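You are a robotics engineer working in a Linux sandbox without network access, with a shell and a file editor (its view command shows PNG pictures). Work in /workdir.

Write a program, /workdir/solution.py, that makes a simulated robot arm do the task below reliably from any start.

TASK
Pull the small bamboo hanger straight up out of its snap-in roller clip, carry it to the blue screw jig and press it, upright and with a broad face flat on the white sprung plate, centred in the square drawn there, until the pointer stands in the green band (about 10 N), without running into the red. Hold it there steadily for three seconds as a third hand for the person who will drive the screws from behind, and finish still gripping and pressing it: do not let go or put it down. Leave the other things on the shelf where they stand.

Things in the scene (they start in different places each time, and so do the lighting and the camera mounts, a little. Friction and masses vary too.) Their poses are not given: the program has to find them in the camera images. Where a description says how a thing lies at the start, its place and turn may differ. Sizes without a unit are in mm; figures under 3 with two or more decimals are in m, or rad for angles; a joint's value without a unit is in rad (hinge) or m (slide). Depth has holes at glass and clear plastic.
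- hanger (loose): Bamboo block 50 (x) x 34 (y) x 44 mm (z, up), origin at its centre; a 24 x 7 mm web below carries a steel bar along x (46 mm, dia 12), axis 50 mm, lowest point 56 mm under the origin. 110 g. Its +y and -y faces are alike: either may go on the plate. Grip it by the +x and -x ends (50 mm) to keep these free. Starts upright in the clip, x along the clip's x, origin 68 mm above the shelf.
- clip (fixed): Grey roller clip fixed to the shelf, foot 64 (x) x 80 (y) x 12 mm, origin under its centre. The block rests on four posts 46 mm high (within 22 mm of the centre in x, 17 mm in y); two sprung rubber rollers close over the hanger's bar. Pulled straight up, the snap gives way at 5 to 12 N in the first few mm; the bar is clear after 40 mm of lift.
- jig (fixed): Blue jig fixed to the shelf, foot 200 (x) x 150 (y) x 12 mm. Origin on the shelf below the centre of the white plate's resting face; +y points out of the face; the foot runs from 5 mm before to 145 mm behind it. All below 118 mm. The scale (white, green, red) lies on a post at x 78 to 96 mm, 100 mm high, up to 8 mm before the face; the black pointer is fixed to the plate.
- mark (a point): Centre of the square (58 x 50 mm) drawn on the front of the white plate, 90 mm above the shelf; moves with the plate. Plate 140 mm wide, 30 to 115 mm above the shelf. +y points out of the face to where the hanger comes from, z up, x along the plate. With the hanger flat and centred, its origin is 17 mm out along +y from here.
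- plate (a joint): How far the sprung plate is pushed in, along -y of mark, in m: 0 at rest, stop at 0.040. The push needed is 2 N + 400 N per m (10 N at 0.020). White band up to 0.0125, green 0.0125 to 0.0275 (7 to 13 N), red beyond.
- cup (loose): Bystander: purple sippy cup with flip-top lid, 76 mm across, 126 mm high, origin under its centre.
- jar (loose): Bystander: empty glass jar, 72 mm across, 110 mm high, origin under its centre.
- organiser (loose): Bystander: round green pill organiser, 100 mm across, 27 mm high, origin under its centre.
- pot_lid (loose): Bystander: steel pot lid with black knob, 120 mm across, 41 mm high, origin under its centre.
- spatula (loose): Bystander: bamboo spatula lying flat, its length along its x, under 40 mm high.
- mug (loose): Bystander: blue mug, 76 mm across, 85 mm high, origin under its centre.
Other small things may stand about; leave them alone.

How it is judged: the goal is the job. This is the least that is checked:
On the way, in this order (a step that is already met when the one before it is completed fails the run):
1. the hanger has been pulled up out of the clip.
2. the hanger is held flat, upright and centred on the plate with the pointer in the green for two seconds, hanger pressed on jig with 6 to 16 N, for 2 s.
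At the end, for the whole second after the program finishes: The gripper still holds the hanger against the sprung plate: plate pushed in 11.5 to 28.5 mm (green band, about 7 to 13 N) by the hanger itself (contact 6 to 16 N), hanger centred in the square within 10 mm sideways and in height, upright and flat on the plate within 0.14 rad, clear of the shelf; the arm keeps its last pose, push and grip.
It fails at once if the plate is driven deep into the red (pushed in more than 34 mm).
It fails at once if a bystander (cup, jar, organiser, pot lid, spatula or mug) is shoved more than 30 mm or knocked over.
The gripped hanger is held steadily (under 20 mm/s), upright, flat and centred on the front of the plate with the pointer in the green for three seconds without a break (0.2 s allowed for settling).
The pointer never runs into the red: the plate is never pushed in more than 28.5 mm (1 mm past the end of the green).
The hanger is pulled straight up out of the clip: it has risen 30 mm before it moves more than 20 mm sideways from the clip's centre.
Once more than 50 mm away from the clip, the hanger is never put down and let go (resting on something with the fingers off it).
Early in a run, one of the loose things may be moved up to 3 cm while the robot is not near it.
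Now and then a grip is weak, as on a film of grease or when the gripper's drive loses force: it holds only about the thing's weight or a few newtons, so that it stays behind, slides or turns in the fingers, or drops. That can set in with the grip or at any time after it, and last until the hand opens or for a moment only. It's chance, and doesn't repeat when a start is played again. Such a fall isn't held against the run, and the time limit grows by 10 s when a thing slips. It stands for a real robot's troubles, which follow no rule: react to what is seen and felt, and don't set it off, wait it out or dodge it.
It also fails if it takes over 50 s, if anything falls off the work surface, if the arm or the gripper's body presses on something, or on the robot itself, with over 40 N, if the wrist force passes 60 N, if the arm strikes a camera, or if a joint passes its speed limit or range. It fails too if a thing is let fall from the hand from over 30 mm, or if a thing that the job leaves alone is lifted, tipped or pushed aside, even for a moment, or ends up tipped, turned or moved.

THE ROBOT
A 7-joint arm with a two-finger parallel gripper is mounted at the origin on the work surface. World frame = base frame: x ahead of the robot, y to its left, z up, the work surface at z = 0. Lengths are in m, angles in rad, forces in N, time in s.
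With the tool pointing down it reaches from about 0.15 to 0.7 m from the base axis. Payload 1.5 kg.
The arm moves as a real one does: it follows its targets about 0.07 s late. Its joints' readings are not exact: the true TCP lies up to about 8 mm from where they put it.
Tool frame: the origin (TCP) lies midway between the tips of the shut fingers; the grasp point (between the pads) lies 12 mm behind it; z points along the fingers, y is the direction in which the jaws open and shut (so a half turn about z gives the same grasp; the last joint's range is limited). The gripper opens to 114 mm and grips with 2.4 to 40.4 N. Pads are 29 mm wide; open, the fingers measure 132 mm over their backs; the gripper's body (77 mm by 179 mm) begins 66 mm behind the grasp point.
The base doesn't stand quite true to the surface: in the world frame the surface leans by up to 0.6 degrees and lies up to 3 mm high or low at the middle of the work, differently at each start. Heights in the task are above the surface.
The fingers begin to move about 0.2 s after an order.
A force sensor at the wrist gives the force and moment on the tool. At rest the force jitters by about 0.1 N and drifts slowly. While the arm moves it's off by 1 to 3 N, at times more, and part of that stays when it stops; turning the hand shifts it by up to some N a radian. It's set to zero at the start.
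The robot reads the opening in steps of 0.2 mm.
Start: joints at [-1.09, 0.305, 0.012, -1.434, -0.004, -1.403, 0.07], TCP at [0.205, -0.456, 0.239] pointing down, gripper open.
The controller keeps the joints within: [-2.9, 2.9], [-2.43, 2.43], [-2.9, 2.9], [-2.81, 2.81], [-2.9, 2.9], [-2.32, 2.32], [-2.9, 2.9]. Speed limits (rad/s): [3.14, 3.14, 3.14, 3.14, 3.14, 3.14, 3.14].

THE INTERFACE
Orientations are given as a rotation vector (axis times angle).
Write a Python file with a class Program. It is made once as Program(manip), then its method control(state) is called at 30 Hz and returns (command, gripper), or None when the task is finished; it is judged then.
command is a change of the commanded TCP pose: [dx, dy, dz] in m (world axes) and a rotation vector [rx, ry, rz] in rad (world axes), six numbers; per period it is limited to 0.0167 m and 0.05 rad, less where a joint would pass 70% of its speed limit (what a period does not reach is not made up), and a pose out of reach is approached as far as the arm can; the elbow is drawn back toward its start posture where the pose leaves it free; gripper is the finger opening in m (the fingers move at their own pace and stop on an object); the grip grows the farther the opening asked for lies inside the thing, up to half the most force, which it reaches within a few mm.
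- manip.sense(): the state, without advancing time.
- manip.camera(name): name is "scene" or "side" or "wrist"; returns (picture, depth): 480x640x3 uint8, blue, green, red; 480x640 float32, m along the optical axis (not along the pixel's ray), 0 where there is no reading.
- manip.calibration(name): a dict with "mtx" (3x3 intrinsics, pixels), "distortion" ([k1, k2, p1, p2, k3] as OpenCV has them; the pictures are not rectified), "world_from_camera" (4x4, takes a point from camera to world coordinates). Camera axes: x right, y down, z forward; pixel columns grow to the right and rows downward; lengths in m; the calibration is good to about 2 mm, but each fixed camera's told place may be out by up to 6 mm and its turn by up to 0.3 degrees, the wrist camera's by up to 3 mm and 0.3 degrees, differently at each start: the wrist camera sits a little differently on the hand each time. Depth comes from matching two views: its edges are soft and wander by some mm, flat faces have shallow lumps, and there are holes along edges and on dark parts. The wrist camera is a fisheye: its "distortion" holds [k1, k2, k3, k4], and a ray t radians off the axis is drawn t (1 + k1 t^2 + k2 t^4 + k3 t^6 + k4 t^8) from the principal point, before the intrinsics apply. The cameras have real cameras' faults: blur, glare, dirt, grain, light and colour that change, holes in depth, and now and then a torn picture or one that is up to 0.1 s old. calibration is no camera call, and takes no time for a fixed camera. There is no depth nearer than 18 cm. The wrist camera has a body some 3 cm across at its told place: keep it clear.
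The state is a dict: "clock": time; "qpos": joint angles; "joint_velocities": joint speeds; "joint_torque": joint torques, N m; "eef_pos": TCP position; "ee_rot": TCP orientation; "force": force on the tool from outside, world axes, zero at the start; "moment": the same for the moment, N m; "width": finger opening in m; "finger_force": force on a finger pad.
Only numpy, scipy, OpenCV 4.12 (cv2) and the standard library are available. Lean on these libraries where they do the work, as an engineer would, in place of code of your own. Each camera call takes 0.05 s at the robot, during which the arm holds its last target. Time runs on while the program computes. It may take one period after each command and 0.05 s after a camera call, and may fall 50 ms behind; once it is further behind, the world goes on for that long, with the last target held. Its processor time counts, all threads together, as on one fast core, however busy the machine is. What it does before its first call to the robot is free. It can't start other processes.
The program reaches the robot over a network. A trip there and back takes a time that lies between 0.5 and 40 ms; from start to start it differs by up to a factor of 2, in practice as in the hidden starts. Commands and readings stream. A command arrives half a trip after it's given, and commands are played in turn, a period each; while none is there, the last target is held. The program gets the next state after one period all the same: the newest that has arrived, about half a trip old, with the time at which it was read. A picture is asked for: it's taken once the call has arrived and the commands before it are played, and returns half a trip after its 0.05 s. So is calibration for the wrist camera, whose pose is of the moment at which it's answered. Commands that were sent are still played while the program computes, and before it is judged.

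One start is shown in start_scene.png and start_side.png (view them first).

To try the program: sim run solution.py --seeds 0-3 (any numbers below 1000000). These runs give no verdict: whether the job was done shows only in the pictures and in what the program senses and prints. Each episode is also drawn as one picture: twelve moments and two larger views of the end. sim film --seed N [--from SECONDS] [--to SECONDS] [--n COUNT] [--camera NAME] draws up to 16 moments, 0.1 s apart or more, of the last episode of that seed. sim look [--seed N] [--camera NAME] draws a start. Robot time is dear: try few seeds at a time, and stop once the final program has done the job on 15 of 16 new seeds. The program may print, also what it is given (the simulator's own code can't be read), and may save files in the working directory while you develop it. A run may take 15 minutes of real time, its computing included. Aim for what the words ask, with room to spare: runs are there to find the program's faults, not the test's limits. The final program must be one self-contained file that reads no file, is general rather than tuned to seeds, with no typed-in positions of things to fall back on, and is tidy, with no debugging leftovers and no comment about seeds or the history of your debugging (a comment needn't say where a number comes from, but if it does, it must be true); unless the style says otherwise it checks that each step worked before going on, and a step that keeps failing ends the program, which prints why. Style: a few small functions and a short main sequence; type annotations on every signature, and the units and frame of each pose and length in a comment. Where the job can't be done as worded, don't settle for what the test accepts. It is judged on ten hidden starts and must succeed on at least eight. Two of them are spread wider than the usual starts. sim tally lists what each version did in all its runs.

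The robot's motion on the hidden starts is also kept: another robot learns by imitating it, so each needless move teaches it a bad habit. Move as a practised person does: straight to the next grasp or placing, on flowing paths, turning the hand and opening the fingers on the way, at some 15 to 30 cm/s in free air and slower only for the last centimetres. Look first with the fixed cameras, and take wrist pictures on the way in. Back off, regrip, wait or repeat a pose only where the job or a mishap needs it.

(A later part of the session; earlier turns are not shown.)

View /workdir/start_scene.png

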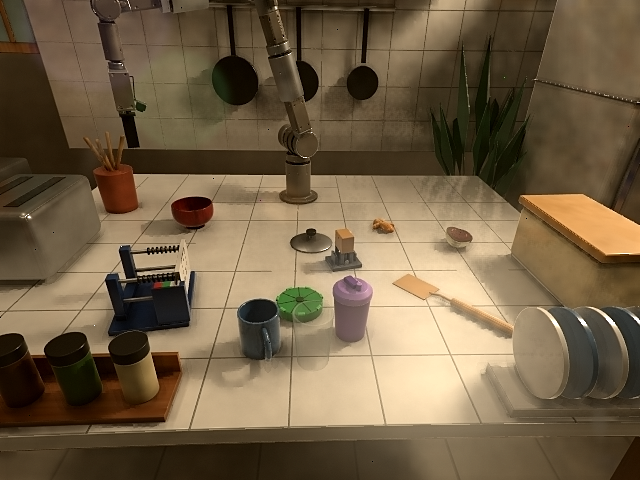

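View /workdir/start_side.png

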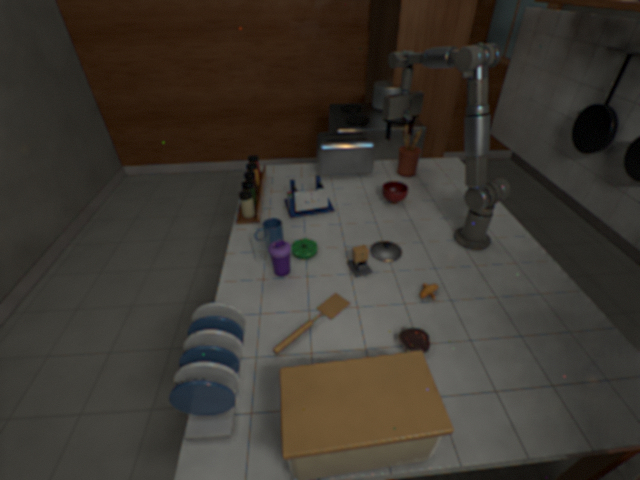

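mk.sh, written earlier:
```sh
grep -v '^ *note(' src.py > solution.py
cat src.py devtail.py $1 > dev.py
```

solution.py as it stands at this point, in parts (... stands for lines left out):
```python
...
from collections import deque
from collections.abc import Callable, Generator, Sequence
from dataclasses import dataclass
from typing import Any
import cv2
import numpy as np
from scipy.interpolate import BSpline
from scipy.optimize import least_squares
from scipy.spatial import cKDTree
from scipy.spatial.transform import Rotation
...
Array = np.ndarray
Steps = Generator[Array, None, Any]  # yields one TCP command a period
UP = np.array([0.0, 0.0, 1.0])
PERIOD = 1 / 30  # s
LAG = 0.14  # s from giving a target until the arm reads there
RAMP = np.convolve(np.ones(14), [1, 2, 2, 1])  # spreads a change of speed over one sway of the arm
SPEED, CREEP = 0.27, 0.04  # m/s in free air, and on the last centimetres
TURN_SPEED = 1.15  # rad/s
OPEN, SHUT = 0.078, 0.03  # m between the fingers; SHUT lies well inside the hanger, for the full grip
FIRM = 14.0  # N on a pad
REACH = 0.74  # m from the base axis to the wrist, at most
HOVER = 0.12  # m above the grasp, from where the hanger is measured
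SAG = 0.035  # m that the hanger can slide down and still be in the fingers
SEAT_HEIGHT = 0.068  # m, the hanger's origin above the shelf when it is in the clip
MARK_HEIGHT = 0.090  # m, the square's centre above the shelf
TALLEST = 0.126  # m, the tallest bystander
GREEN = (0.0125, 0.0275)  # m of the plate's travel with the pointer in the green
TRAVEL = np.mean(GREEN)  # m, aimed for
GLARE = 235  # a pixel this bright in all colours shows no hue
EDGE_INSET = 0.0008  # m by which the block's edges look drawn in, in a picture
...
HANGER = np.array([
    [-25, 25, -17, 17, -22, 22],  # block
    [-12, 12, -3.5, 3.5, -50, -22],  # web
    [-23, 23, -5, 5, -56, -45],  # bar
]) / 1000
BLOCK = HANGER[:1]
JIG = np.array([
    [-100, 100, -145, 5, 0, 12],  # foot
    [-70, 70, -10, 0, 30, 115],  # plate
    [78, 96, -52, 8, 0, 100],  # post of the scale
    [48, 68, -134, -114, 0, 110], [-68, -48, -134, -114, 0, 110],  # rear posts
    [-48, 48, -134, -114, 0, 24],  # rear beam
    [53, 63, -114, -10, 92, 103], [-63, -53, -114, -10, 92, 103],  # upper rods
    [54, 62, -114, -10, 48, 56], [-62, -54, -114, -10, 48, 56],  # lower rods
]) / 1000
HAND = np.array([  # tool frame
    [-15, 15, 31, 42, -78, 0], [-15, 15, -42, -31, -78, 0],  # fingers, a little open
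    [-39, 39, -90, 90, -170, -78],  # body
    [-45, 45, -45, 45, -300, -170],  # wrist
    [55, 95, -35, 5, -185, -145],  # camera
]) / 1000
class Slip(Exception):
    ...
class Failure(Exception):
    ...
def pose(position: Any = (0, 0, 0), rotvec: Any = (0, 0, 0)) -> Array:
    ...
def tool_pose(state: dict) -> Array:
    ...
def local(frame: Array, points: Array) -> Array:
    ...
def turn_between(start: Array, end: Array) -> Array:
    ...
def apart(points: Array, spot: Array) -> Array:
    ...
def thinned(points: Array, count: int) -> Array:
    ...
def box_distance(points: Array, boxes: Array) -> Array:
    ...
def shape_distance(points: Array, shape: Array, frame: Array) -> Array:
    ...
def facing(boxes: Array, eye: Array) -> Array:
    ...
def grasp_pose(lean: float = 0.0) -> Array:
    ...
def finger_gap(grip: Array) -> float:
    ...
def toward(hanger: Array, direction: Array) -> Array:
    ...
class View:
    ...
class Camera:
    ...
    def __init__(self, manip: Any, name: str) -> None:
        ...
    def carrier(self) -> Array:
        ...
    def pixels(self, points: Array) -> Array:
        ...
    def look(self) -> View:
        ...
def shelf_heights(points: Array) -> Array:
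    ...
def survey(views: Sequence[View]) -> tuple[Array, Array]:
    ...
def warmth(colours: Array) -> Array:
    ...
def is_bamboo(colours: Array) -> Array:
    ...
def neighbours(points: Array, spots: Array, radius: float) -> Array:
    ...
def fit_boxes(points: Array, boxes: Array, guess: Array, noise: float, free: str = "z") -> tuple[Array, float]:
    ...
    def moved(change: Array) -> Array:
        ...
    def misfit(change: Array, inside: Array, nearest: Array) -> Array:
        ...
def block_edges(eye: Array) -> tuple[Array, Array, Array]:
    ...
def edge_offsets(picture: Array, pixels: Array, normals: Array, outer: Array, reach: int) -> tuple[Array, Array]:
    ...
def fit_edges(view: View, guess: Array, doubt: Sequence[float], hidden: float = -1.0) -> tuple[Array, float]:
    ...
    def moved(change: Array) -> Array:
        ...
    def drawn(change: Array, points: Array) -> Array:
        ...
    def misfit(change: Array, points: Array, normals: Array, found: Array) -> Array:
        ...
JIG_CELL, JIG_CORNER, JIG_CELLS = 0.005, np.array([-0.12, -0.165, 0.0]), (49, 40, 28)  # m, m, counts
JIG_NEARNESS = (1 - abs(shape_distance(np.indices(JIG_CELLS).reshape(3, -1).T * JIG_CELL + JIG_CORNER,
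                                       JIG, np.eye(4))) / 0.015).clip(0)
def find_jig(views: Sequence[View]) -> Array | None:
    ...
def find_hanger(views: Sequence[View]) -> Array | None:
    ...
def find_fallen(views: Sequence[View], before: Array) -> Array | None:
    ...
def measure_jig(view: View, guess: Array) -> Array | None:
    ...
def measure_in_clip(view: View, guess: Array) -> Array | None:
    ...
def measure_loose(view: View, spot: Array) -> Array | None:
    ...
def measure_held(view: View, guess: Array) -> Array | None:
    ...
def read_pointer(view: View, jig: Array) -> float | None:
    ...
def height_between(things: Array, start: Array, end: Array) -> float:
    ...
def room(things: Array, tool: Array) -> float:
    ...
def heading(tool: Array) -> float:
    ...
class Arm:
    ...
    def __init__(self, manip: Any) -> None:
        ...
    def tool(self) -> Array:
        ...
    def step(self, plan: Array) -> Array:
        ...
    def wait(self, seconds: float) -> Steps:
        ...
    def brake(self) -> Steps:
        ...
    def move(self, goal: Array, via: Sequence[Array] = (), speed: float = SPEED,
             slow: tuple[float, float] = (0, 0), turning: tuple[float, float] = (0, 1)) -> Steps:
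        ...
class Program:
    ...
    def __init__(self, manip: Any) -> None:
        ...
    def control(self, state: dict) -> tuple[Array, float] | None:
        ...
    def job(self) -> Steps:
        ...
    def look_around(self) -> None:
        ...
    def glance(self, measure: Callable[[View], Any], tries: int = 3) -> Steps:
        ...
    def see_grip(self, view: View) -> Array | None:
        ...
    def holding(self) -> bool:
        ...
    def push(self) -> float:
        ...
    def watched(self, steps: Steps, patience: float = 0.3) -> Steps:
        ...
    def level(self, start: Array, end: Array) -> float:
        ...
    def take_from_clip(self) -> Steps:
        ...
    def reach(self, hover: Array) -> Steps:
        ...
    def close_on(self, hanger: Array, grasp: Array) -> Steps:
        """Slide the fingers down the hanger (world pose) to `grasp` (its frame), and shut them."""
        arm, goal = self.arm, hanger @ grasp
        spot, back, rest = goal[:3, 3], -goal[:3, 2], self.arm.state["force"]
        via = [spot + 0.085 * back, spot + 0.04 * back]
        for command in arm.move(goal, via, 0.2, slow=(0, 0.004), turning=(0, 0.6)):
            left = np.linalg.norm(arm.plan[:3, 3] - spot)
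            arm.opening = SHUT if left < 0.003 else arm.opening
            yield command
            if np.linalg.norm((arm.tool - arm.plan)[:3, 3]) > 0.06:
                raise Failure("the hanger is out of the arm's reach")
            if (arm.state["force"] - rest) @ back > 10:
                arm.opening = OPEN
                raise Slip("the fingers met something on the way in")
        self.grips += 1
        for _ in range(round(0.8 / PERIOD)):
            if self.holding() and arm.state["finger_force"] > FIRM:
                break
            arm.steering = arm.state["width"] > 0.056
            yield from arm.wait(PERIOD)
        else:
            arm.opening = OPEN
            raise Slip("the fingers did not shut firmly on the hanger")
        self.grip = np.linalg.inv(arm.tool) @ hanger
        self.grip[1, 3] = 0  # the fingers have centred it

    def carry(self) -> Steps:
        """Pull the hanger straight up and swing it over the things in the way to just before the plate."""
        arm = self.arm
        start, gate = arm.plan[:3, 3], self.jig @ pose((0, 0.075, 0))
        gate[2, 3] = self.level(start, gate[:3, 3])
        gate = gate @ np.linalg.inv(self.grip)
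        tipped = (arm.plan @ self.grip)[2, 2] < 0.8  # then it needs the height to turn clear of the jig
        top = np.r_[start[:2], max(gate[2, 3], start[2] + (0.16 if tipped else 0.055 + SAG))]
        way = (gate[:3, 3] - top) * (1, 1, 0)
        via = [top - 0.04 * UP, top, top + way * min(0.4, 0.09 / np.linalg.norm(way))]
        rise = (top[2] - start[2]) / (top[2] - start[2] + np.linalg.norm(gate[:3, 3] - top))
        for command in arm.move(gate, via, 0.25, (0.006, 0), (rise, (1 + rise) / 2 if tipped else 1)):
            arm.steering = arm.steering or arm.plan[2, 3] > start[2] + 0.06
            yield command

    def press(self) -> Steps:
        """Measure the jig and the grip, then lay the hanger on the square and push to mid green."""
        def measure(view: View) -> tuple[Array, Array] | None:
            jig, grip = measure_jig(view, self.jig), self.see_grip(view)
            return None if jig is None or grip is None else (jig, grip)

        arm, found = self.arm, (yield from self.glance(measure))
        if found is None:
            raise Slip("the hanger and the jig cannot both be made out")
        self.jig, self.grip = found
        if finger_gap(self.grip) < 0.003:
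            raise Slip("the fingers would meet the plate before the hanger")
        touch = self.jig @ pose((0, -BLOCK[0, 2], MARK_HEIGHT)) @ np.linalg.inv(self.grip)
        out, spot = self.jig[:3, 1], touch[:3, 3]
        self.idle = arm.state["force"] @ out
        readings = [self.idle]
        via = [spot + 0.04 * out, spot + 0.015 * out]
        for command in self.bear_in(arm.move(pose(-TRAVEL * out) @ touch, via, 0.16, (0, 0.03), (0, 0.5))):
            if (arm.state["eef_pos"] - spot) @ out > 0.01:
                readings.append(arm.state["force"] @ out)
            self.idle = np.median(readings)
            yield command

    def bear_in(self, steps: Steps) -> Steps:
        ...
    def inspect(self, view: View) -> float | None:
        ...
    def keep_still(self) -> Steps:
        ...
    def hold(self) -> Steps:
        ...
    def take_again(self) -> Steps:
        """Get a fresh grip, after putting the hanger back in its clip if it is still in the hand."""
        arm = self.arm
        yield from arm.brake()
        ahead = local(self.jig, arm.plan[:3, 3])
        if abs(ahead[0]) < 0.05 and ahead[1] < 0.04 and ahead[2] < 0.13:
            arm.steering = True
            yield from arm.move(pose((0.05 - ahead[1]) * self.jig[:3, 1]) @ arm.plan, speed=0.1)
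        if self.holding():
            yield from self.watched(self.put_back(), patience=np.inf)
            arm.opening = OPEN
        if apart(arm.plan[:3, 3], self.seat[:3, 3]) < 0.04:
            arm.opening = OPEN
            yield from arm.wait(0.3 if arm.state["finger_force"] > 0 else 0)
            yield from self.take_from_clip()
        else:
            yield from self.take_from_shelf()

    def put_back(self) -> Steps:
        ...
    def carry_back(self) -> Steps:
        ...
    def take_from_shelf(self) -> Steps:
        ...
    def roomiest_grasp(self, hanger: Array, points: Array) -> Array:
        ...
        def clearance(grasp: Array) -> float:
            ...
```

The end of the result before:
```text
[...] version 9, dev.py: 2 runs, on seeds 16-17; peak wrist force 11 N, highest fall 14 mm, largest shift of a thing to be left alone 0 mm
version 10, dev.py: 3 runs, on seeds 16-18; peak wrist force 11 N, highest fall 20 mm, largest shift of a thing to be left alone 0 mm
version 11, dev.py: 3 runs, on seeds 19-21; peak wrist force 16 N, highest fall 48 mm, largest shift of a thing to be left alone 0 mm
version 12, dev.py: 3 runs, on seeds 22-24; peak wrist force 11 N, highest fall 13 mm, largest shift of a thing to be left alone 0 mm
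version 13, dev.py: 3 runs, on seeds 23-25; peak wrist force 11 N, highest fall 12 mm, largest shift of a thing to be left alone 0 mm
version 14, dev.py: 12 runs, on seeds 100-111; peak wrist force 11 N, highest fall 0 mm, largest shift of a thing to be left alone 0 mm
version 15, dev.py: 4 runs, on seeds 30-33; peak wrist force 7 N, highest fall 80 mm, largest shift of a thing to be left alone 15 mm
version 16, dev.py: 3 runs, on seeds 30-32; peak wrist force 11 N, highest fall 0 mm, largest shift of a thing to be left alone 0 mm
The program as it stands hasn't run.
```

```bash
cd /workdir && sed -n 286,682p src.py
```

```text
    likely = np.where(outer[:, None], within - beyond, np.minimum(within, beyond))
    strength = np.linalg.norm(profiles[:, 11:-5] - profiles[:, 5:-11], axis=2) * np.sqrt(likely.clip(0))
    clear = strength.max(1) > 0.15 * np.median(strength.max(1)) + 20
    return (np.where(clear, offsets[8:-8][strength.argmax(1)], np.nan),
            ~clear & (profiles[:, :8].min((1, 2)) > GLARE))


def fit_edges(view: View, guess: Array, doubt: Sequence[float], hidden: float = -1.0) -> tuple[Array, float]:
    """Fit the block's edges to a picture: its world pose, and the share of its edges that were met.

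    `doubt` is the guess's spread along (m) and about (rad) the hanger's three axes. Edges whose y
    (m, hanger's frame) is below `hidden` are left out.
    """
    start = np.linalg.inv(view.camera) @ guess  # camera frame

    def moved(change: Array) -> Array:
        return pose(*(change * doubt).reshape(2, 3))

    def drawn(change: Array, points: Array) -> Array:
        block = start @ moved(change)
        return view.pixels(points @ block[:3, :3].T + block[:3, 3])

    def misfit(change: Array, points: Array, normals: Array, found: Array) -> Array:
        return np.r_[((drawn(change, points) - found) * normals).sum(1), 0.5 * change]

    change = np.zeros(6)
    for reach in (5, 3, 2):  # pixels
        edges = block_edges(local(start @ moved(change), np.zeros(3)))
        points, directions, outer = (part[edges[0][:, 1] > hidden] for part in edges)
        pixels = drawn(change, points)
        normals = (drawn(change, points + 0.001 * directions) - pixels)[:, ::-1] * (1, -1)
        normals /= np.linalg.norm(normals, axis=1)[:, None]
        normals *= np.sign(((pixels - drawn(change, np.zeros((1, 3)))) * normals).sum(1))[:, None]
        offsets, glared = edge_offsets(view.picture, pixels, normals, outer, reach)
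        seen = ~np.isnan(offsets)
        if seen.sum() < 8:
            return guess, 0.0
        fit = least_squares(misfit, change, loss="soft_l1", f_scale=0.4, max_nfev=6, ftol=3e-3,
                            args=(points[seen], normals[seen], (pixels + offsets[:, None] * normals)[seen]))
        change = fit.x
    return guess @ moved(change), np.sum(abs(fit.fun[:-6]) < 0.8) / (len(points) - glared.sum() / 2)


# How near each cell of a grid in the jig's frame is to its surface: 1 on it, 0 from 15 mm off.
JIG_CELL, JIG_CORNER, JIG_CELLS = 0.005, np.array([-0.12, -0.165, 0.0]), (49, 40, 28)  # m, m, counts
JIG_NEARNESS = (1 - abs(shape_distance(np.indices(JIG_CELLS).reshape(3, -1).T * JIG_CELL + JIG_CORNER,
                                       JIG, np.eye(4))) / 0.015).clip(0)


def find_jig(views: Sequence[View]) -> Array | None:
    """Rough world pose of the jig: its shape is tried at every turn around the widest low blue patch."""
    points, colours = survey(views)
    raised = (points[:, 2] > 0.006) & (points[:, 2] < 0.125)
    foot = thinned(points[raised & (points[:, 2] < 0.025) & (warmth(colours) < -0.15)], 400)
    if len(foot) < 20:
        return None
    centre = foot[apart(foot, foot[neighbours(foot, foot, 0.11).argmax()]) < 0.15].mean(0) * (1, 1, 0)
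    near = points[raised & (apart(points, centre) < 0.2)]
    shifts = np.mgrid[-0.09:0.091:0.015, -0.02:0.161:0.015, 0:1].reshape(3, -1).T  # m, jig's frame
    tries = []
    for yaw in np.arange(0, 2 * np.pi, 0.17):
        turned = pose(centre, yaw * UP)
        cells = np.rint((local(turned, thinned(near, 200)) - shifts[:, None] - JIG_CORNER) / JIG_CELL)
        scores = JIG_NEARNESS[np.ravel_multi_index(cells.astype(int).T, JIG_CELLS, mode="clip")].sum(0)
        tries.append((scores.max(), turned @ pose(shifts[scores.argmax()])))
    tries.sort(key=lambda entry: -entry[0])
    jig, share = max((fit_boxes(thinned(near, 300), JIG, guess, 0.003) for _, guess in tries[:3]),
                     key=lambda fit: fit[1])
    note("find_jig", share=share)
    return jig if share > 0.3 else None


def find_hanger(views: Sequence[View]) -> Array | None:
    """Rough world pose of the hanger in its clip: a bamboo block that stands alone at its height."""
    points, colours = survey(views)
    wood = points[(abs(points[:, 2] - SEAT_HEIGHT) < 0.028) & is_bamboo(colours)]
    if len(wood) < 20:
        return None
    spots, high = thinned(wood, 400), points[points[:, 2] > SEAT_HEIGHT - 0.015]
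    around = neighbours(high, spots, 0.065) - neighbours(high, spots, 0.04)
    above = neighbours(high[high[:, 2] > SEAT_HEIGHT + 0.035], spots, 0.05)
    score = neighbours(wood, spots, 0.035) - 2 * around - 3 * above
    note("find_hanger", score=score.max())
    if score.max() < 15:
        return None
    block = wood[apart(wood, spots[score.argmax()]) < 0.045]
    centre = [*np.median(block[:, :2], axis=0), SEAT_HEIGHT]
    rough, _ = max((fit_boxes(block, BLOCK, pose(centre, yaw * UP), 0.002) for yaw in (0, np.pi / 4)),
                   key=lambda fit: fit[1])
    # Soft depth cannot tell the block's length from its width; its edges in the pictures can.
    doubt = (0.008, 0.008, 0.006, 1e-4, 1e-4, 0.08)
    return max((rough, rough @ pose(rotvec=np.pi / 2 * UP)),
               key=lambda guess: sum(fit_edges(view, guess, doubt)[1] for view in views))


def find_fallen(views: Sequence[View], before: Array) -> Array | None:
    """Where (m, world) there is bamboo now that was not among the surveyed points `before`."""
    points, colours = survey(views)
    wood = points[is_bamboo(colours) & (points[:, 2] > 0.015) & (points[:, 2] < 0.11)]
    wood = wood[cKDTree(before).query(wood)[0] > 0.009]
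    counts = neighbours(wood, wood, 0.03)
    if counts.max(initial=0) < 15:
        return None
    return np.median(wood[apart(wood, wood[counts.argmax()]) < 0.04], axis=0)


def measure_jig(view: View, guess: Array) -> Array | None:
    """World pose of the jig from a wrist view, near `guess`."""
    inside = local(guess, view.points)
    near = (abs(inside[:, 0]) < 0.115) & (abs(inside[:, 1] + 0.07) < 0.095)
    points = thinned(view.points[near & (view.heights > 0.007) & (view.heights < 0.13)], 1500)
    points = np.vstack([thinned(points[points[:, 2] < guess[2, 3] + 0.02], 150),
                        thinned(points[points[:, 2] > guess[2, 3] + 0.02], 300)])
    if len(points) < 170:
        return None
    faces = facing(JIG, local(guess, view.camera[:3, 3]))
    jig, _ = fit_boxes(thinned(points, 150), faces, guess, 0.004)
    jig, share = fit_boxes(points, faces, jig, 0.0015)
    note("measure_jig", share=share, n=len(points))
    return jig if share > 0.6 else None


def measure_in_clip(view: View, guess: Array) -> Array | None:
    """World pose of the hanger in its clip near `guess`, or perched on the rollers, from a wrist view.

    Depth comes first, for glare can wash out the block's top; its edges refine the pose where they show.
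    """
    near = (apart(view.points, guess[:3, 3]) < 0.055) & (view.heights > 0.055) & (view.heights < 0.125)
    if near.sum() < 50:
        return None
    points, height = view.points[near], np.percentile(view.heights[near], 85)
    top = points[view.heights[near] > height - 0.008]
    axis = np.linalg.svd(top[:, :2] - top[:, :2].mean(0), full_matrices=False)[2][0]
    rough = pose(np.median(top, axis=0) - BLOCK[0, 5] * UP, np.arctan2(axis[1], axis[0]) * UP)
    perched = height > SEAT_HEIGHT + BLOCK[0, 5] + 0.004
    rough, share = fit_boxes(points, facing(BLOCK, local(rough, view.camera[:3, 3])), rough, 0.0012,
                             "xz" if perched else "z")
    if share < 0.5 or height < SEAT_HEIGHT + BLOCK[0, 5] - 0.006 or rough[2, 2] < 0.85:
        return None
    hanger, edge_share = fit_edges(view, rough, (0.004, 0.003, 1e-5, 1e-4, 1e-4, 0.08))
    note("seated", share=share, edge=edge_share, height=height, rough=rough, d=np.linalg.inv(rough) @ hanger)
    return hanger if edge_share > 0.5 else rough


def measure_loose(view: View, spot: Array) -> Array | None:
    """World pose of the hanger, however it lies near `spot` (m, world), from a wrist view."""
    near = (apart(view.points, spot) < 0.075) & (view.heights > 0.008) & (view.heights < 0.12)
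    wood = near & (is_bamboo(view.colours) | (view.colours.min(1) > GLARE)) & (apart(view.points, spot) < 0.045)
    if wood.sum() < 40:
        return None
    points, upper = thinned(view.points[near], 400), np.percentile(view.points[wood, 2], 85)
    top = np.median(view.points[wood & (view.points[:, 2] > upper - 0.008)], axis=0)
    fits = []
    for tilt, half in (((0, 0, 0), 0.022), ((np.pi / 2, 0, 0), 0.017), ((np.pi, 0, 0), 0.022),
                       ((0, np.pi / 2, 0), 0.025)):  # standing, on a broad face, upside down, on end
        guesses = [pose(top - half * UP, yaw * UP) @ pose(rotvec=tilt) for yaw in np.arange(24) * np.pi / 12]
        guesses.sort(key=lambda guess: abs(shape_distance(points, HANGER, guess)).clip(0, 0.006).sum())
        fits += [fit_boxes(points, facing(HANGER, local(guess, view.camera[:3, 3])), guess, 0.0012, "xyz")
                 for guess in guesses[:4]]
    shelf = np.median((view.points[:, 2] - view.heights)[near])  # m, world z
    fits = [(*fit_edges(view, hanger, (0.002, 0.002, 0.002, 0.03, 0.03, 0.03)), share) for hanger, share in fits
            if (hanger @ pose(HANGER[2, 4] * UP))[2, 3] > shelf - 0.004]  # its bar cannot be in the shelf
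    hanger, edge_share, share = max(fits, key=lambda fit: 0.3 * fit[1] + fit[2], default=(None, 0, 0))
    note("loose", edge=edge_share, share=share, all=np.array([f[1:] for f in fits]).T.round(2), hanger=hanger)
    return hanger if edge_share > 0.4 else None


def measure_held(view: View, guess: Array) -> Array | None:
    """World pose of the hanger between the fingers, where it may have slid or turned from `guess`."""
    best, to_beat = None, 0.45
    for sunk, turn in ((0, 0), (0.012, 0), (0.006, 0.2), (0.006, -0.2), (0.025, 0), (0.02, 0.3), (0.02, -0.3),
                       (-0.012, 0), (0.01, 0.5), (0.01, -0.5)):  # m, rad
        hanger, share = fit_edges(view, guess @ pose(-sunk * UP, (turn, 0, 0)),
                                  (0.003, 0.005, 0.006, 0.12, 0.005, 0.03))
        note("held?", share=share, d=np.linalg.inv(guess) @ hanger)
        if share > to_beat:
            best, to_beat = hanger, share + 0.05
        if to_beat > 0.77:
            break
    return best


def read_pointer(view: View, jig: Array) -> float | None:
    """How far (m) the plate is pushed in, read from the pointer against the green and red bands."""
    pitch = 0.0005  # m between samples, which run along the top of the scale in the jig's frame
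    strip = np.mgrid[0.083:0.093:6j, 0.0:-0.055:-pitch, 0.1:0.2].reshape(3, 6, -1).T
    pixels = view.pixels(local(np.linalg.inv(jig) @ view.camera, strip.reshape(-1, 3)))
    colours = cv2.remap(view.picture, pixels.reshape(-1, 6, 2).astype(np.float32), None, cv2.INTER_CUBIC).mean(1)
    redness = (colours[:, 2] - colours[:, 1]) / (colours[:, 2] + colours[:, 1] + 20)
    bands = np.repeat([-1.0, 1.0], [round(np.ptp(GREEN) / pitch), round(0.0125 / pitch)])
    match = np.correlate(redness.clip(-0.15, 0.15), bands) / len(bands)
    light = np.log(colours.max(1).clip(0) + 10)
    travels = GREEN[0] + (np.arange(8, len(light) - 8) - match.argmax()) * pitch
    dip = (np.minimum(light[:-16], light[16:]) - light[8:-8]) * (travels < 0.036)
    note("pointer", match=match.max(), dip=dip.max(), at=match.argmax() * pitch)
    if match.max() < 0.05 or dip.max() < 0.15:
        return None
    sight = strip[dip.argmax() + 8, 3] - local(jig, view.camera[:3, 3])
    return travels[dip.argmax()] - 0.003 * sight[1] / sight[2]  # the pointer rides about 3 mm above the scale


def height_between(things: Array, start: Array, end: Array) -> float:
    """The height (m) of the tallest of the surveyed `things` near the line between two world points.

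    A patch without depth may be glass, and counts as the tallest bystander.
    """
    line = np.linspace(start[:2], end[:2], 30)
    near = things[cKDTree(line).query(things[:, :2])[0] < 0.075]
    lane = (line[:, None] + np.mgrid[-0.04:0.04:3j, -0.04:0.04:3j].reshape(2, -1).T).reshape(-1, 2)
    if neighbours(things, lane, 0.027).min() == 0:
        return TALLEST
    return float(np.sort(near[:, 2])[-4])


def room(things: Array, tool: Array) -> float:
    """The gap (m) between the hand at a world pose and the surveyed `things`, a few strays aside."""
    near = things[(things[:, 2] > 0.015) & (apart(things, tool[:3, 3]) < 0.35)]
    return float(np.sort(np.r_[shape_distance(near, HAND, tool), np.ones(6)])[5])


# ---------------------------------------------------------------- moving

def heading(tool: Array) -> float:
    """The yaw (rad) of a world tool pose, counted on from the middle of the last joint's range."""
    bearing = np.arctan2(tool[1, 3], tool[0, 3])
    return bearing + (np.arctan2(tool[0, 1], -tool[1, 1]) - bearing + np.pi) % (2 * np.pi) - np.pi


class Arm:
    """The robot's newest state, and where it is meant to be.

    The arm sticks and gives by some mm, so while `steering` a trim draws its readings onto the plan.
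    """

    def __init__(self, manip: Any) -> None:
        self.state = manip.sense()
        self.plan = self.tool  # world pose meant for the TCP
        self.stride = np.zeros(3)  # m, world: the plan's last step
        self.trail = deque([(self.state["clock"], self.plan)] * 8, maxlen=8)  # recent plans
        self.steering = True
        self.opening = self.state["width"]  # m, asked of the fingers

    @property
    def tool(self) -> Array:
        """World pose of the TCP."""
        return tool_pose(self.state)

    def step(self, plan: Array) -> Array:
        """The command that moves the plan on to a world pose close by."""
        clocks, plans = map(np.array, zip(*self.trail))
        due = [np.interp(self.state["clock"] - LAG, clocks, axis) for axis in plans[:, :3, 3].T]
        error = np.r_[(due - self.state["eef_pos"]).clip(-0.008, 0.008),
                      0.3 * turn_between(self.tool, plans[-4]).clip(-0.1, 0.1)]
        self.stride = plan[:3, 3] - self.plan[:3, 3]
        command = np.r_[self.stride, turn_between(self.plan, plan)] + 0.1 * error * self.steering
        self.plan = plan
        self.trail.append((self.state["clock"], plan))
        return command

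    def wait(self, seconds: float) -> Steps:
        """Stay in place."""
        for _ in range(round(seconds / PERIOD)):
            yield self.step(self.plan)

    def brake(self) -> Steps:
        """Come smoothly to rest from a move that was broken off."""
        while np.linalg.norm(self.stride) > 0.0005:
            yield self.step(pose(0.7 * self.stride) @ self.plan)

    def move(self, goal: Array, via: Sequence[Array] = (), speed: float = SPEED,
             slow: tuple[float, float] = (0, 0), turning: tuple[float, float] = (0, 1)) -> Steps:
        """Glide at `speed` (m/s) to a world pose, on a spline with the control points `via` (m, world).

        The first and the last `slow` m are crept. The hand turns over the share `turning` of the way.
        """
        start, degree = self.plan, min(2, len(via) + 1)
        knots = np.pad(np.linspace(0, 1, len(via) + 3 - degree), degree, mode="edge")
        path = BSpline(knots, [start[:3, 3], *via, goal[:3, 3]], degree)(np.linspace(0, 1, 200))
        along = np.r_[0, (np.linalg.norm(np.diff(path, axis=0), axis=1) + 1e-9).cumsum()]
        yaw = (heading(goal) - heading(start)) * UP
        tilt = turn_between(start, pose(rotvec=-yaw) @ goal)
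        turned = np.interp(along / along[-1], turning, (0, 1))
        creeping = (along[1:] < slow[0]) | (along[1:] > along[-1] - slow[1])
        times = np.r_[0, np.maximum(np.diff(along) / np.where(creeping, CREEP, speed),
                                    np.diff(turned) * np.linalg.norm(yaw + tilt) / TURN_SPEED).cumsum()]
        ticks = np.linspace(0, times[-1], int(times[-1] / PERIOD) + 2)
        distances, shares = (np.convolve(np.diff(np.interp(ticks, times, progress)), RAMP).cumsum() / RAMP.sum()
                             for progress in (along, turned))
        for distance, share in zip(distances, shares):
            plan = pose(rotvec=share * yaw) @ pose(rotvec=share * tilt) @ start
            plan[:3, 3] = [np.interp(distance, along, axis) for axis in path.T]
            yield self.step(plan)


# ---------------------------------------------------------------- the job

class Program:
    """Runs the job, one command at a time."""

    def __init__(self, manip: Any) -> None:
        self.scene, self.side, self.wrist = (Camera(manip, name) for name in ("scene", "side", "wrist"))
        self.arm = Arm(manip)
        self.jig = np.eye(4)  # world pose
        self.seat = np.eye(4)  # world pose of the hanger when it is in its clip
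        self.grip = np.eye(4)  # pose of the hanger in the tool frame
        self.things = np.zeros((0, 3))  # surveyed points, with the jig and the clip flattened
        self.before = np.zeros((0, 3))  # surveyed points of all but the hanger
        self.grips = 0  # how often the fingers have shut
        self.idle = 0.0  # N that the wrist reads out of the plate without touching it
        self.steps = self.job()

    def control(self, state: dict) -> tuple[Array, float] | None:
        """The next TCP command and finger opening, or None at the end."""
        self.arm.state = state
        try:
            return next(self.steps), self.arm.opening
        except StopIteration:
            return None
        except Failure as reason:
            print(f"Stopped: {reason}.")
            return None

    def job(self) -> Steps:
        """The main sequence; after a slip it starts over with a fresh grip."""
        self.look_around()
        pick_up = self.take_from_clip
        for _ in range(5):
            try:
                yield from pick_up()
                yield from self.watched(self.carry())
                yield from self.watched(self.press())
                yield from self.watched(self.hold())
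                return
            except Slip as slip:
                print(f"Starting over: {slip}.")
                pick_up = self.take_again
        raise Failure("no grip on the hanger has held")

    # ---- looking and feeling

    def look_around(self) -> None:
        """Find the jig, the hanger and whatever else stands about with the fixed cameras."""
        for _ in range(3):
            views = [self.scene.look(), self.side.look()]
            jig, hanger = find_jig(views), find_hanger(views)
            if jig is not None and hanger is not None:
                break
        else:
            raise Failure(f"the {'jig' if jig is None else 'hanger'} is not to be seen")
        self.jig, self.seat = jig, toward(hanger, jig[:3, 1])
        points, _ = survey(views)
        at_clip = apart(points, hanger[:3, 3]) < 0.07
        at_jig = (abs(local(jig, points)[:, :2] - (0, -0.09)) < (0.115, 0.11)).all(1)
        self.before = points[~(at_clip & (points[:, 2] > 0.045))]
        self.things = points * np.where((at_clip | at_jig)[:, None], (1, 1, 0), 1)
        note("coarse", jig=jig, hanger=self.seat)

    def glance(self, measure: Callable[[View], Any], tries: int = 3) -> Steps:
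        """Returns what `measure` makes of a wrist view at rest; None if it makes nothing of any."""
        for _ in range(tries):
            yield from self.arm.wait(2 * PERIOD)
            result = measure(self.wrist.look())
            if result is not None:
                return result
        return None

    def see_grip(self, view: View) -> Array | None:
        """Pose of the hanger in the tool frame, as a wrist view shows it."""
        tool = view.camera @ np.linalg.inv(self.wrist.mount)
        hanger = measure_held(view, tool @ self.grip)
        return None if hanger is None else np.linalg.inv(tool) @ hanger

    def holding(self) -> bool:
        """Whether the fingers are shut on something as long as the hanger."""
        return self.arm.opening == SHUT and 0.046 < self.arm.state["width"] < 0.06

    def push(self) -> float:
        """The force (N) with which the plate pushes back."""
        return self.arm.state["force"] @ self.jig[:3, 1] - self.idle

    def watched(self, steps: Steps, patience: float = 0.3) -> Steps:
        """Pass on the steps while the hanger is held, and not weakly for longer than `patience` (s)."""
        weak = 0.0
        for command in steps:
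            yield command
            weak = weak + PERIOD if self.arm.state["finger_force"] < FIRM else 0.0
            if not self.holding():
                raise Slip("the hanger has left the fingers")
            if weak > patience:
                raise Slip("the grip has lost its force")

    def level(self, start: Array, end: Array) -> float:
        """The world z (m) at which the hanger's origin clears all between two world points, even if it sags."""
        shelf = self.seat[2, 3] - SEAT_HEIGHT
        return shelf + max(height_between(self.things, start, end), 0.03) + SAG - HANGER[2, 4]

    # ---- the steps of the job
```

```bash
cd /workdir && cat devtail.py; echo ------; cat e1.py; echo ------; cat emu.py; echo -----; cat e2.py; echo -----; cat e3.py
```

```text

# ---- development wrapper
import pickle as _pk, time as _t
_LOG={'states':[],'pics':[],'notes':[],'cal':{}}
def _fmt(v):
    if isinstance(v,np.ndarray) and v.shape==(4,4):
        return '%s r%s'%((v[:3,3]*1e3).round(1),np.degrees(Rotation.from_matrix(v[:3,:3]).as_euler('xyz')).round(1))
    return str(np.round(v,4)) if v is not None else 'None'
def note(tag,**kw):
    t=_LOG['states'][-1]['clock'] if _LOG['states'] else 0
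    _LOG['notes'].append((t,tag,{k:np.copy(v) for k,v in kw.items()})); print('%.2f'%t,tag,*['%s=%s'%(k,_fmt(v)) for k,v in kw.items()])
class _M:
    def __init__(s,m): s.m=m
    def sense(s): return s.m.sense()
    def calibration(s,n):
        c=s.m.calibration(n);_LOG['cal'].setdefault(n,(c,s.m.sense()));return c
    def camera(s,n):
        a=s.m.camera(n);_LOG['pics'].append((n,a,s.m.sense()));return a
_P=Program
class Program(_P):
    def __init__(s,m): super().__init__(_M(m))
    def control(s,st):
        _LOG['states'].append(dict(st,cmd=s.arm.plan[:3,3].copy(),opening=s.arm.opening))
        try: r=super().control(st)
        except Exception:
            import traceback;print(traceback.format_exc());r=None
        if r is None:
            f='data/run_%d.pkl'%(_t.time()*1e4);_pk.dump(_LOG,open(f,'wb'));print(f)
        return r
------

_P2=Program
class Program(_P2):
    t0=None;done=False;o=None;tl=0;z=0
    def control(s,st):
        real=st['finger_force']
        if s.o is not None and st['width']>.046: st=dict(st,finger_force=20.)
        r=super().control(st)
        if r is None: return r
        t=st['clock']
        if s.t0 is None and real>14:
            rng=np.random.default_rng(int(s.seat[0,3]*1e6));s.t0=t+rng.uniform(*_WHEN)
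        if s.t0 and t>s.t0 and not s.done:
            s.z=s.z+1 if real<.05 else 0
            if r[1]!=SHUT or s.z>_Z: s.done=True;s.o=None;note('EMU end',z=s.z);return r
            if s.o is None: s.o=st['width']+_START;s.tl=t;note('EMU start')
            if t>s.tl+.3 and s.push()<1.5: s.tl=t;s.o+=(real-_F)/50e3;note('EMU',f=real) if abs(real-_F)>.5 else 0
            return r[0],s.o
        return r
_WHEN=(1.2,1.3);_F=1.9;_START=0.00005;_Z=6
------

_P2=Program
class Program(_P2):
    t0=None;done=False;o=None;tl=0;z=0
    def control(s,st):
        real=st['finger_force']
        if s.o is not None and st['width']>.046: st=dict(st,finger_force=20.)
        r=super().control(st)
        if r is None: return r
        t=st['clock']
        if s.t0 is None and real>14:
            rng=np.random.default_rng(int(s.seat[0,3]*1e6));s.t0=t+rng.uniform(*_WHEN)
        if s.t0 and t>s.t0 and not s.done:
            s.z=s.z+1 if real<.05 else 0
            if r[1]!=SHUT or s.z>_Z: s.done=True;s.o=None;note('EMU end',z=s.z);return r
            if s.o is None: s.o=st['width']+_START;s.tl=t;note('EMU start')
            if t>s.tl+.3 and s.push()<1.5: s.tl=t;s.o+=(real-_F)/50e3;note('EMU',f=real) if abs(real-_F)>.5 else 0
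            return r[0],s.o
        return r
-----

_press=_P.press;_back=_P.carry_back
def _p(s):
    if not hasattr(s,'once'): s.once=1; raise Slip('EMU')
    yield from _press(s)
def _b(s):
    yield from _back(s)
    if _WEAK:
        s.o=s.arm.state['width']; yield from s.arm.wait(.6)
        for _ in range(5):
            s.o+=(s.real-_F)/55e3; yield from s.arm.wait(.45); note('EMU',f=s.real)
_P.press=_p;_P.carry_back=_b
_P2=Program
class Program(_P2):
    o=None
    def control(s,st):
        s.real=st['finger_force']
        if s.o is not None: st=dict(st,finger_force=20.)
        r=super().control(st)
        if r is None: return r
        if r[1]!=SHUT: s.o=None
        return r[0],r[1] if s.o is None else s.o
_WEAK=True;_F=1.3
-----

_P2=Program
class Program(_P2):
    k=0
    def control(s,st):
        r=super().control(st)
        if r is None: return r
        if s.grips: s.k+=1
        n=2+int(s.seat[0,3]*1e5)%2
        if 38<s.k<=38+n: note('EMU',f=st['finger_force']); return r[0],.0503
        return r
```

```bash
cd /workdir && cp src.py src_v16.py && python3 - <<'E'
s=open('src.py').read()
def rep(a,b):
    global s
    assert s.count(a)==1,(s.count(a),a)
    s=s.replace(a,b)
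rep('''        self.things = np.zeros((0, 3))  # surveyed points, with the jig and the clip flattened
        self.before = np.zeros((0, 3))  # surveyed points of all but the hanger
        self.grips = 0  # how often the fingers have shut
''','''        self.things = np.zeros((0, 3))  # m, as surveyed, with the jig and the clip flattened
        self.before = np.zeros((0, 3))  # m, as surveyed, all but the hanger
        self.lifted = 0.0  # m, world z of the TCP once the hanger is clear of where it was gripped
        self.grips = 0  # how often the fingers have shut
''')
rep('''    def glance(self, measure: Callable[[View], Any], tries: int = 3) -> Steps:
        """Returns what `measure` makes of a wrist view at rest; None if it makes nothing of any."""
        for _ in range(tries):''','''    def glance(self, measure: Callable[[View], Any]) -> Steps:
        """Returns what `measure` makes of a wrist view at rest; None if it makes nothing of three."""
        for _ in range(3):''')
rep('''    def push(self) -> float:''','''    def firm(self) -> bool:
        """Whether the fingers grip with their full force."""
        return self.arm.state["finger_force"] > FIRM

    def push(self) -> float:''')
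rep('weak = weak + PERIOD if self.arm.state["finger_force"] < FIRM else 0.0','weak = 0.0 if self.firm() else weak + PERIOD')
rep('if self.holding() and arm.state["finger_force"] > FIRM:','if self.holding() and self.firm():')
rep('''        self.grip[1, 3] = 0  # the fingers have centred it
''','''        self.grip[1, 3] = 0  # the fingers have centred it
        self.lifted = spot[2] + (0.055 + SAG if hanger[2, 2] > 0.8 else 0.16)  # tipped, it needs room to turn
''')
rep('''        tipped = (arm.plan @ self.grip)[2, 2] < 0.8  # then it needs the height to turn clear of the jig
        top = np.r_[start[:2], max(gate[2, 3], start[2] + (0.16 if tipped else 0.055 + SAG))]
        way = (gate[:3, 3] - top) * (1, 1, 0)
        via = [top - 0.04 * UP, top, top + way * min(0.4, 0.09 / np.linalg.norm(way))]
''','''        tipped = (arm.plan @ self.grip)[2, 2] < 0.8
        top = np.r_[start[:2], max(gate[2, 3], self.lifted, start[2])]
        way = (gate[:3, 3] - top) * (1, 1, 0)
        via = [np.maximum(top - 0.04 * UP, start), top, top + way * 0.09 / max(np.linalg.norm(way), 0.225)]
''')
rep('arm.steering = arm.steering or arm.plan[2, 3] > start[2] + 0.06','arm.steering = arm.steering or arm.plan[2, 3] > min(start[2] + 0.06, self.lifted - 0.03)')
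rep('''        arm, found = self.arm, (yield from self.glance(measure))
''','''        arm = self.arm
        found = yield from self.glance(measure)
''')
rep('''        """Get a fresh grip, after putting the hanger back in its clip if it is still in the hand."""
        arm = self.arm
''','''        """Get a fresh grip, after putting the hanger back in its clip if it is still in the hand.

        A grip that gets its force back on the way to the clip is kept.
        """
        arm, weak = self.arm, not self.firm()
''')
rep('''            yield from self.watched(self.put_back(), patience=np.inf)
            arm.opening = OPEN
''','''            for command in self.watched(self.put_back(), patience=np.inf):
                yield command
                if weak and self.firm() and np.linalg.norm((arm.plan @ self.grip - self.seat)[:3, 3]) > 0.05:
                    yield from arm.brake()
                    return
            arm.opening = OPEN
''')
open('src.py','w').write(s)
E
cat > e4.py <<'E'

_P2=Program
class Program(_P2):
    k=0
    def control(s,st):
        if s.grips: s.k+=1
        i=int(s.seat[0,3]*1e5)%3
        a,b=[(45,62),(55,95),(140,165)][i]
        if s.k==a: note('EMU weak',i=i)
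        if a<=s.k<b: st=dict(st,finger_force=2.)
        return super().control(st)
E
sh mk.sh e4.py && sim run dev.py --seeds 40-42 | grep -v drawn | grep -v -e 'held?' -e inhold -e 'pointer match' | cut -c1-200
```

```text
seed 40: ran (19.34 s, 0.31 s of it while the program computed)
  peaks (forces smoothed over 0.04 s; joint_speed as a share of its limit): {'wrist_N': 9.85, 'joint_speed': 0.34}
  printed:
    0.07 find_jig share=0.8933
    0.07 find_hanger score=132
    0.07 coarse jig=[ 488.4 -245.8   -0.9] r[  0.    0.  -18.2] hanger=[444.3 187.8  66.9] r[  0.    0.  -24.1]
    3.66 seated share=0.9934 edge=0.8254 height=0.0904 rough=[442.7 187.5  67. ] r[  0.    0.  150.3] d=[ 0.1 -0.4 -0. ] r[ 0.  -0.  -0.1]
    3.66 hanger hanger=[442.8 188.   67. ] r[ -0.    0.  -29.8]
    5.22 gripped grip=[  6.1   0.  -16.5] r[-180.     0.   -89.8] w=0.0501
    5.22 carry top=[0.4465 0.1945 0.14  ] gate=[ 513.6 -168.8  103.5] r[ 180.   -0. -108.]
    7.76 measure_jig share=0.9667 n=450
    7.76 gate jig=[ 4.905e+02 -2.438e+02  2.000e-01] r[  0.    0.  -16.8] seen=[  6.2  -3.  -16.5] r[ 1.791e+02 -1.000e-01 -9.000e+01] gap=0.0083
    9.66 EMU weak i=2
    9.93 pressed push=9.025 zero=0.2445 err=[ 0.0181 -0.0011 -0.0005]
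    9.99 travel travel=0.0186 push=8.9332
    Starting over: the grip has lost its force.
    11.36 carry top=[ 0.5032 -0.1954  0.14  ] gate=[ 511.3 -165.   103.6] r[-179.9    0.9 -106.9]
    12.56 measure_jig share=0.9756 n=450
    12.56 gate jig=[ 4.896e+02 -2.449e+02  2.000e-01] r[  0.    0.  -17.1] seen=[  6.2  -3.  -16.7] r[179.1  -0.2 -90.1] gap=0.0083
    14.82 pressed push=9.5792 zero=0.0266 err=[ 0.0181 -0.0012 -0.0004]
    14.89 travel travel=0.0201 push=9.5373
    17.97 travel travel=0.0206 push=9.6475
    Holding: the plate is in by 20.6 mm, the push is 9.6 N.
    data/run_17992195720721.pkl
seed 41: ran (17.07 s, 0.22 s of it while the program computed)
  peaks (forces smoothed over 0.04 s; joint_speed as a share of its limit): {'wrist_N': 10.02, 'joint_speed': 0.27}
  printed:
    0.07 find_jig share=0.71
    0.07 find_hanger score=211
    0.07 coarse jig=[ 5.137e+02 -7.390e+01  4.000e-01] r[ 0.   0.  17.1] hanger=[627.9 304.5  65.7] r[ 0.   0.  25.9]
    4.26 seated share=0.9812 edge=0.7059 height=0.0907 rough=[625.7 302.9  67.3] r[   0.     0.  -158.4] d=[0.2 0.2 0. ] r[0.  0.  3.2]
    4.26 hanger hanger=[625.7 302.7  67.3] r[-0.  -0.  24.7]
    5.84 gripped grip=[  7.2   0.  -17. ] r[-180.     0.   -89.9] w=0.0501
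    5.84 carry top=[0.6225 0.3095 0.1403] gate=[489.5   4.6 103.3] r[180.   -0.  -72.8]
    7.38 EMU weak i=1
    Starting over: the grip has lost its force.
    9.01 carry top=[0.5463 0.1345 0.1403] gate=[489.5   4.6 103.3] r[180.   -0.  -72.8]
    10.38 measure_jig share=0.9533 n=450
    10.38 gate jig=[514.3 -69.9   3.1] r[ 0.   0.  17.2] seen=[  4.9  -0.8 -17.8] r[178.8  -0.  -89.5] gap=0.0068
    12.53 pressed push=9.5633 zero=-0.0447 err=[ 0.0181 -0.0011 -0.    ]
    12.59 travel travel=0.0207 push=9.9037
    15.68 travel travel=0.0212 push=9.8672
    Holding: the plate is in by 21.2 mm, the push is 9.9 N.
    data/run_17992195681720.pkl
seed 42: ran (15.07 s, 0.22 s of it while the program computed)
  peaks (forces smoothed over 0.04 s; joint_speed as a share of its limit): {'wrist_N': 9.63, 'joint_speed': 0.24}
  printed:
    0.02 find_jig share=0.7767
    0.02 find_hanger score=173
    0.02 coarse jig=[ 5.492e+02 -2.131e+02  2.000e-01] r[ 0.   0.  19.9] hanger=[571.2 146.   67.3] r[ 0.   0.  11.4]
    3.66 seated share=0.9441 edge=0.8431 height=0.0905 rough=[568.5 150.6  69. ] r[ 0.   0.  14.5] d=[1.9 0.2 0. ] r[-0.   0.   0.8]
    3.66 hanger hanger=[570.3 151.3  69. ] r[-0.   0.  15.3]
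    5.24 gripped grip=[  5.9   0.  -17. ] r[-1.799e+02  1.000e-01 -9.010e+01] w=0.0501
    5.24 carry top=[0.5683 0.1585 0.142 ] gate=[ 521.6 -137.1  105. ] r[ 1.799e+02 -1.000e-01 -7.020e+01]
    6.44 EMU weak i=0
    Starting over: the grip has lost its force.
    7.08 carry top=[ 0.5341 -0.0584  0.142 ] gate=[ 521.6 -137.1  105. ] r[ 1.799e+02 -1.000e-01 -7.020e+01]
    8.24 measure_jig share=0.9711 n=450
    8.24 gate jig=[ 550.9 -204.6   -2.2] r[ 0.   0.  20.4] seen=[  5.4  -2.3 -17.8] r[-1.795e+02 -1.000e-01 -8.880e+01] gap=0.0077
    10.53 pressed push=8.8372 zero=0.2052 err=[ 0.0181 -0.0005  0.0008]
    10.59 travel travel=0.0191 push=8.8926
    13.68 travel travel=0.0191 push=9.0718
    Holding: the plate is in by 19.1 mm, the push is 9.1 N.
    data/run_17992195651711.pkl
3 run
```

```bash
cd /workdir && sh mk.sh && grep -n -i -e 'note' -e seed -e debug solution.py; awk 'length>118' solution.py; python3 -m pyflakes solution.py 2>&1 | head; md5sum solution.py; sim run solution.py --seeds 200-207 | tee final1.txt
```

```text
ce48dfb5e902e4b6205e27d35f99275a  solution.py
seed 200: ran (32.03 s, 0.17 s of it while the program computed)
  peaks (forces smoothed over 0.04 s; joint_speed as a share of its limit): {'wrist_N': 11.03, 'joint_speed': 0.3}
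  printed:
    Starting over: the hanger has left the fingers.
    Starting over: the hanger has given way in the fingers.
    Holding: the plate is in by 20.6 mm, the push is 9.7 N.
seed 201: ran (14.94 s, 0.17 s of it while the program computed)
  peaks (forces smoothed over 0.04 s; joint_speed as a share of its limit): {'wrist_N': 9.78, 'joint_speed': 0.27}
  printed:
    Holding: the plate is in by 20.1 mm, the push is 9.7 N.
seed 202: ran (13.77 s, 0.23 s of it while the program computed)
  peaks (forces smoothed over 0.04 s; joint_speed as a share of its limit): {'wrist_N': 9.79, 'joint_speed': 0.25}
  printed:
    Holding: the plate is in by 19.3 mm, the push is 9.7 N.
seed 203: ran (14.29 s, 0.34 s of it while the program computed)
  peaks (forces smoothed over 0.04 s; joint_speed as a share of its limit): {'wrist_N': 10.81, 'joint_speed': 0.3}
  printed:
    Holding: the plate is in by 21.2 mm, the push is 10.8 N.
seed 204: ran (13.62 s, 0.2 s of it while the program computed)
  peaks (forces smoothed over 0.04 s; joint_speed as a share of its limit): {'wrist_N': 9.96, 'joint_speed': 0.32}
  printed:
    Holding: the plate is in by 20.1 mm, the push is 9.7 N.
seed 205: ran (18.88 s, 0.13 s of it while the program computed)
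  peaks (forces smoothed over 0.04 s; joint_speed as a share of its limit): {'wrist_N': 9.98, 'joint_speed': 0.3}
  printed:
    Starting over: the hanger has left the fingers.
    Holding: the plate is in by 21.2 mm, the push is 9.9 N.
seed 206: ran (13.48 s, 0.22 s of it while the program computed)
  peaks (forces smoothed over 0.04 s; joint_speed as a share of its limit): {'wrist_N': 10.2, 'joint_speed': 0.42}
  printed:
    Holding: the plate is in by 22.1 mm, the push is 10.0 N.
seed 207: ran (14.2 s, 0.07 s of it while the program computed)
  peaks (forces smoothed over 0.04 s; joint_speed as a share of its limit): {'wrist_N': 9.61, 'joint_speed': 0.3}
  printed:
    Holding: the plate is in by 19.6 mm, the push is 9.7 N.
seed 200 drawn, picture: /workdir/pics/film_71_200.png
seed 201 drawn, picture: /workdir/pics/film_71_201.png
seed 202 drawn, picture: /workdir/pics/film_71_202.png
seed 203 drawn, picture: /workdir/pics/film_71_203.png
seed 204 drawn, picture: /workdir/pics/film_71_204.png
seed 205 drawn, picture: /workdir/pics/film_71_205.png
seed 206 drawn, picture: /workdir/pics/film_71_206.png
seed 207 drawn, picture: /workdir/pics/film_71_207.png
8 run
```

View /workdir/pics/film_71_200.png

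```bash
cd /workdir && sim tally | tail -3
```

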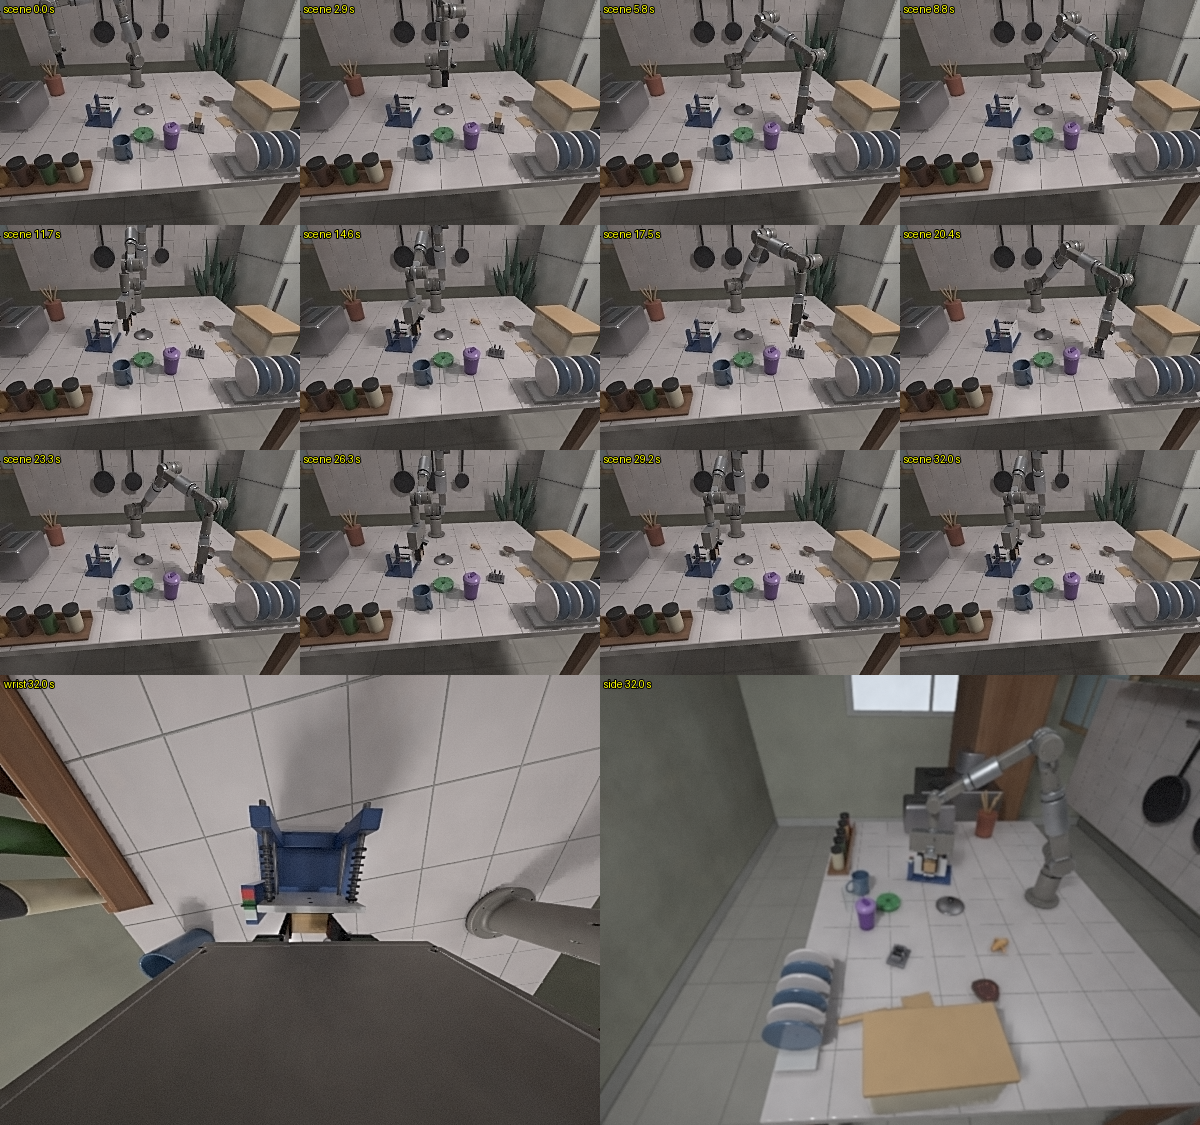

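```text
version 16, dev.py: 3 runs, on seeds 30-32; peak wrist force 11 N, highest fall 0 mm, largest shift of a thing to be left alone 0 mm
version 17, dev.py: 3 runs, on seeds 40-42; peak wrist force 10 N, highest fall 0 mm, largest shift of a thing to be left alone 0 mm
version 18, solution.py as it stands: 8 runs, on seeds 200-207; peak wrist force 11 N, highest fall 0 mm, largest shift of a thing to be left alone 0 mm
```

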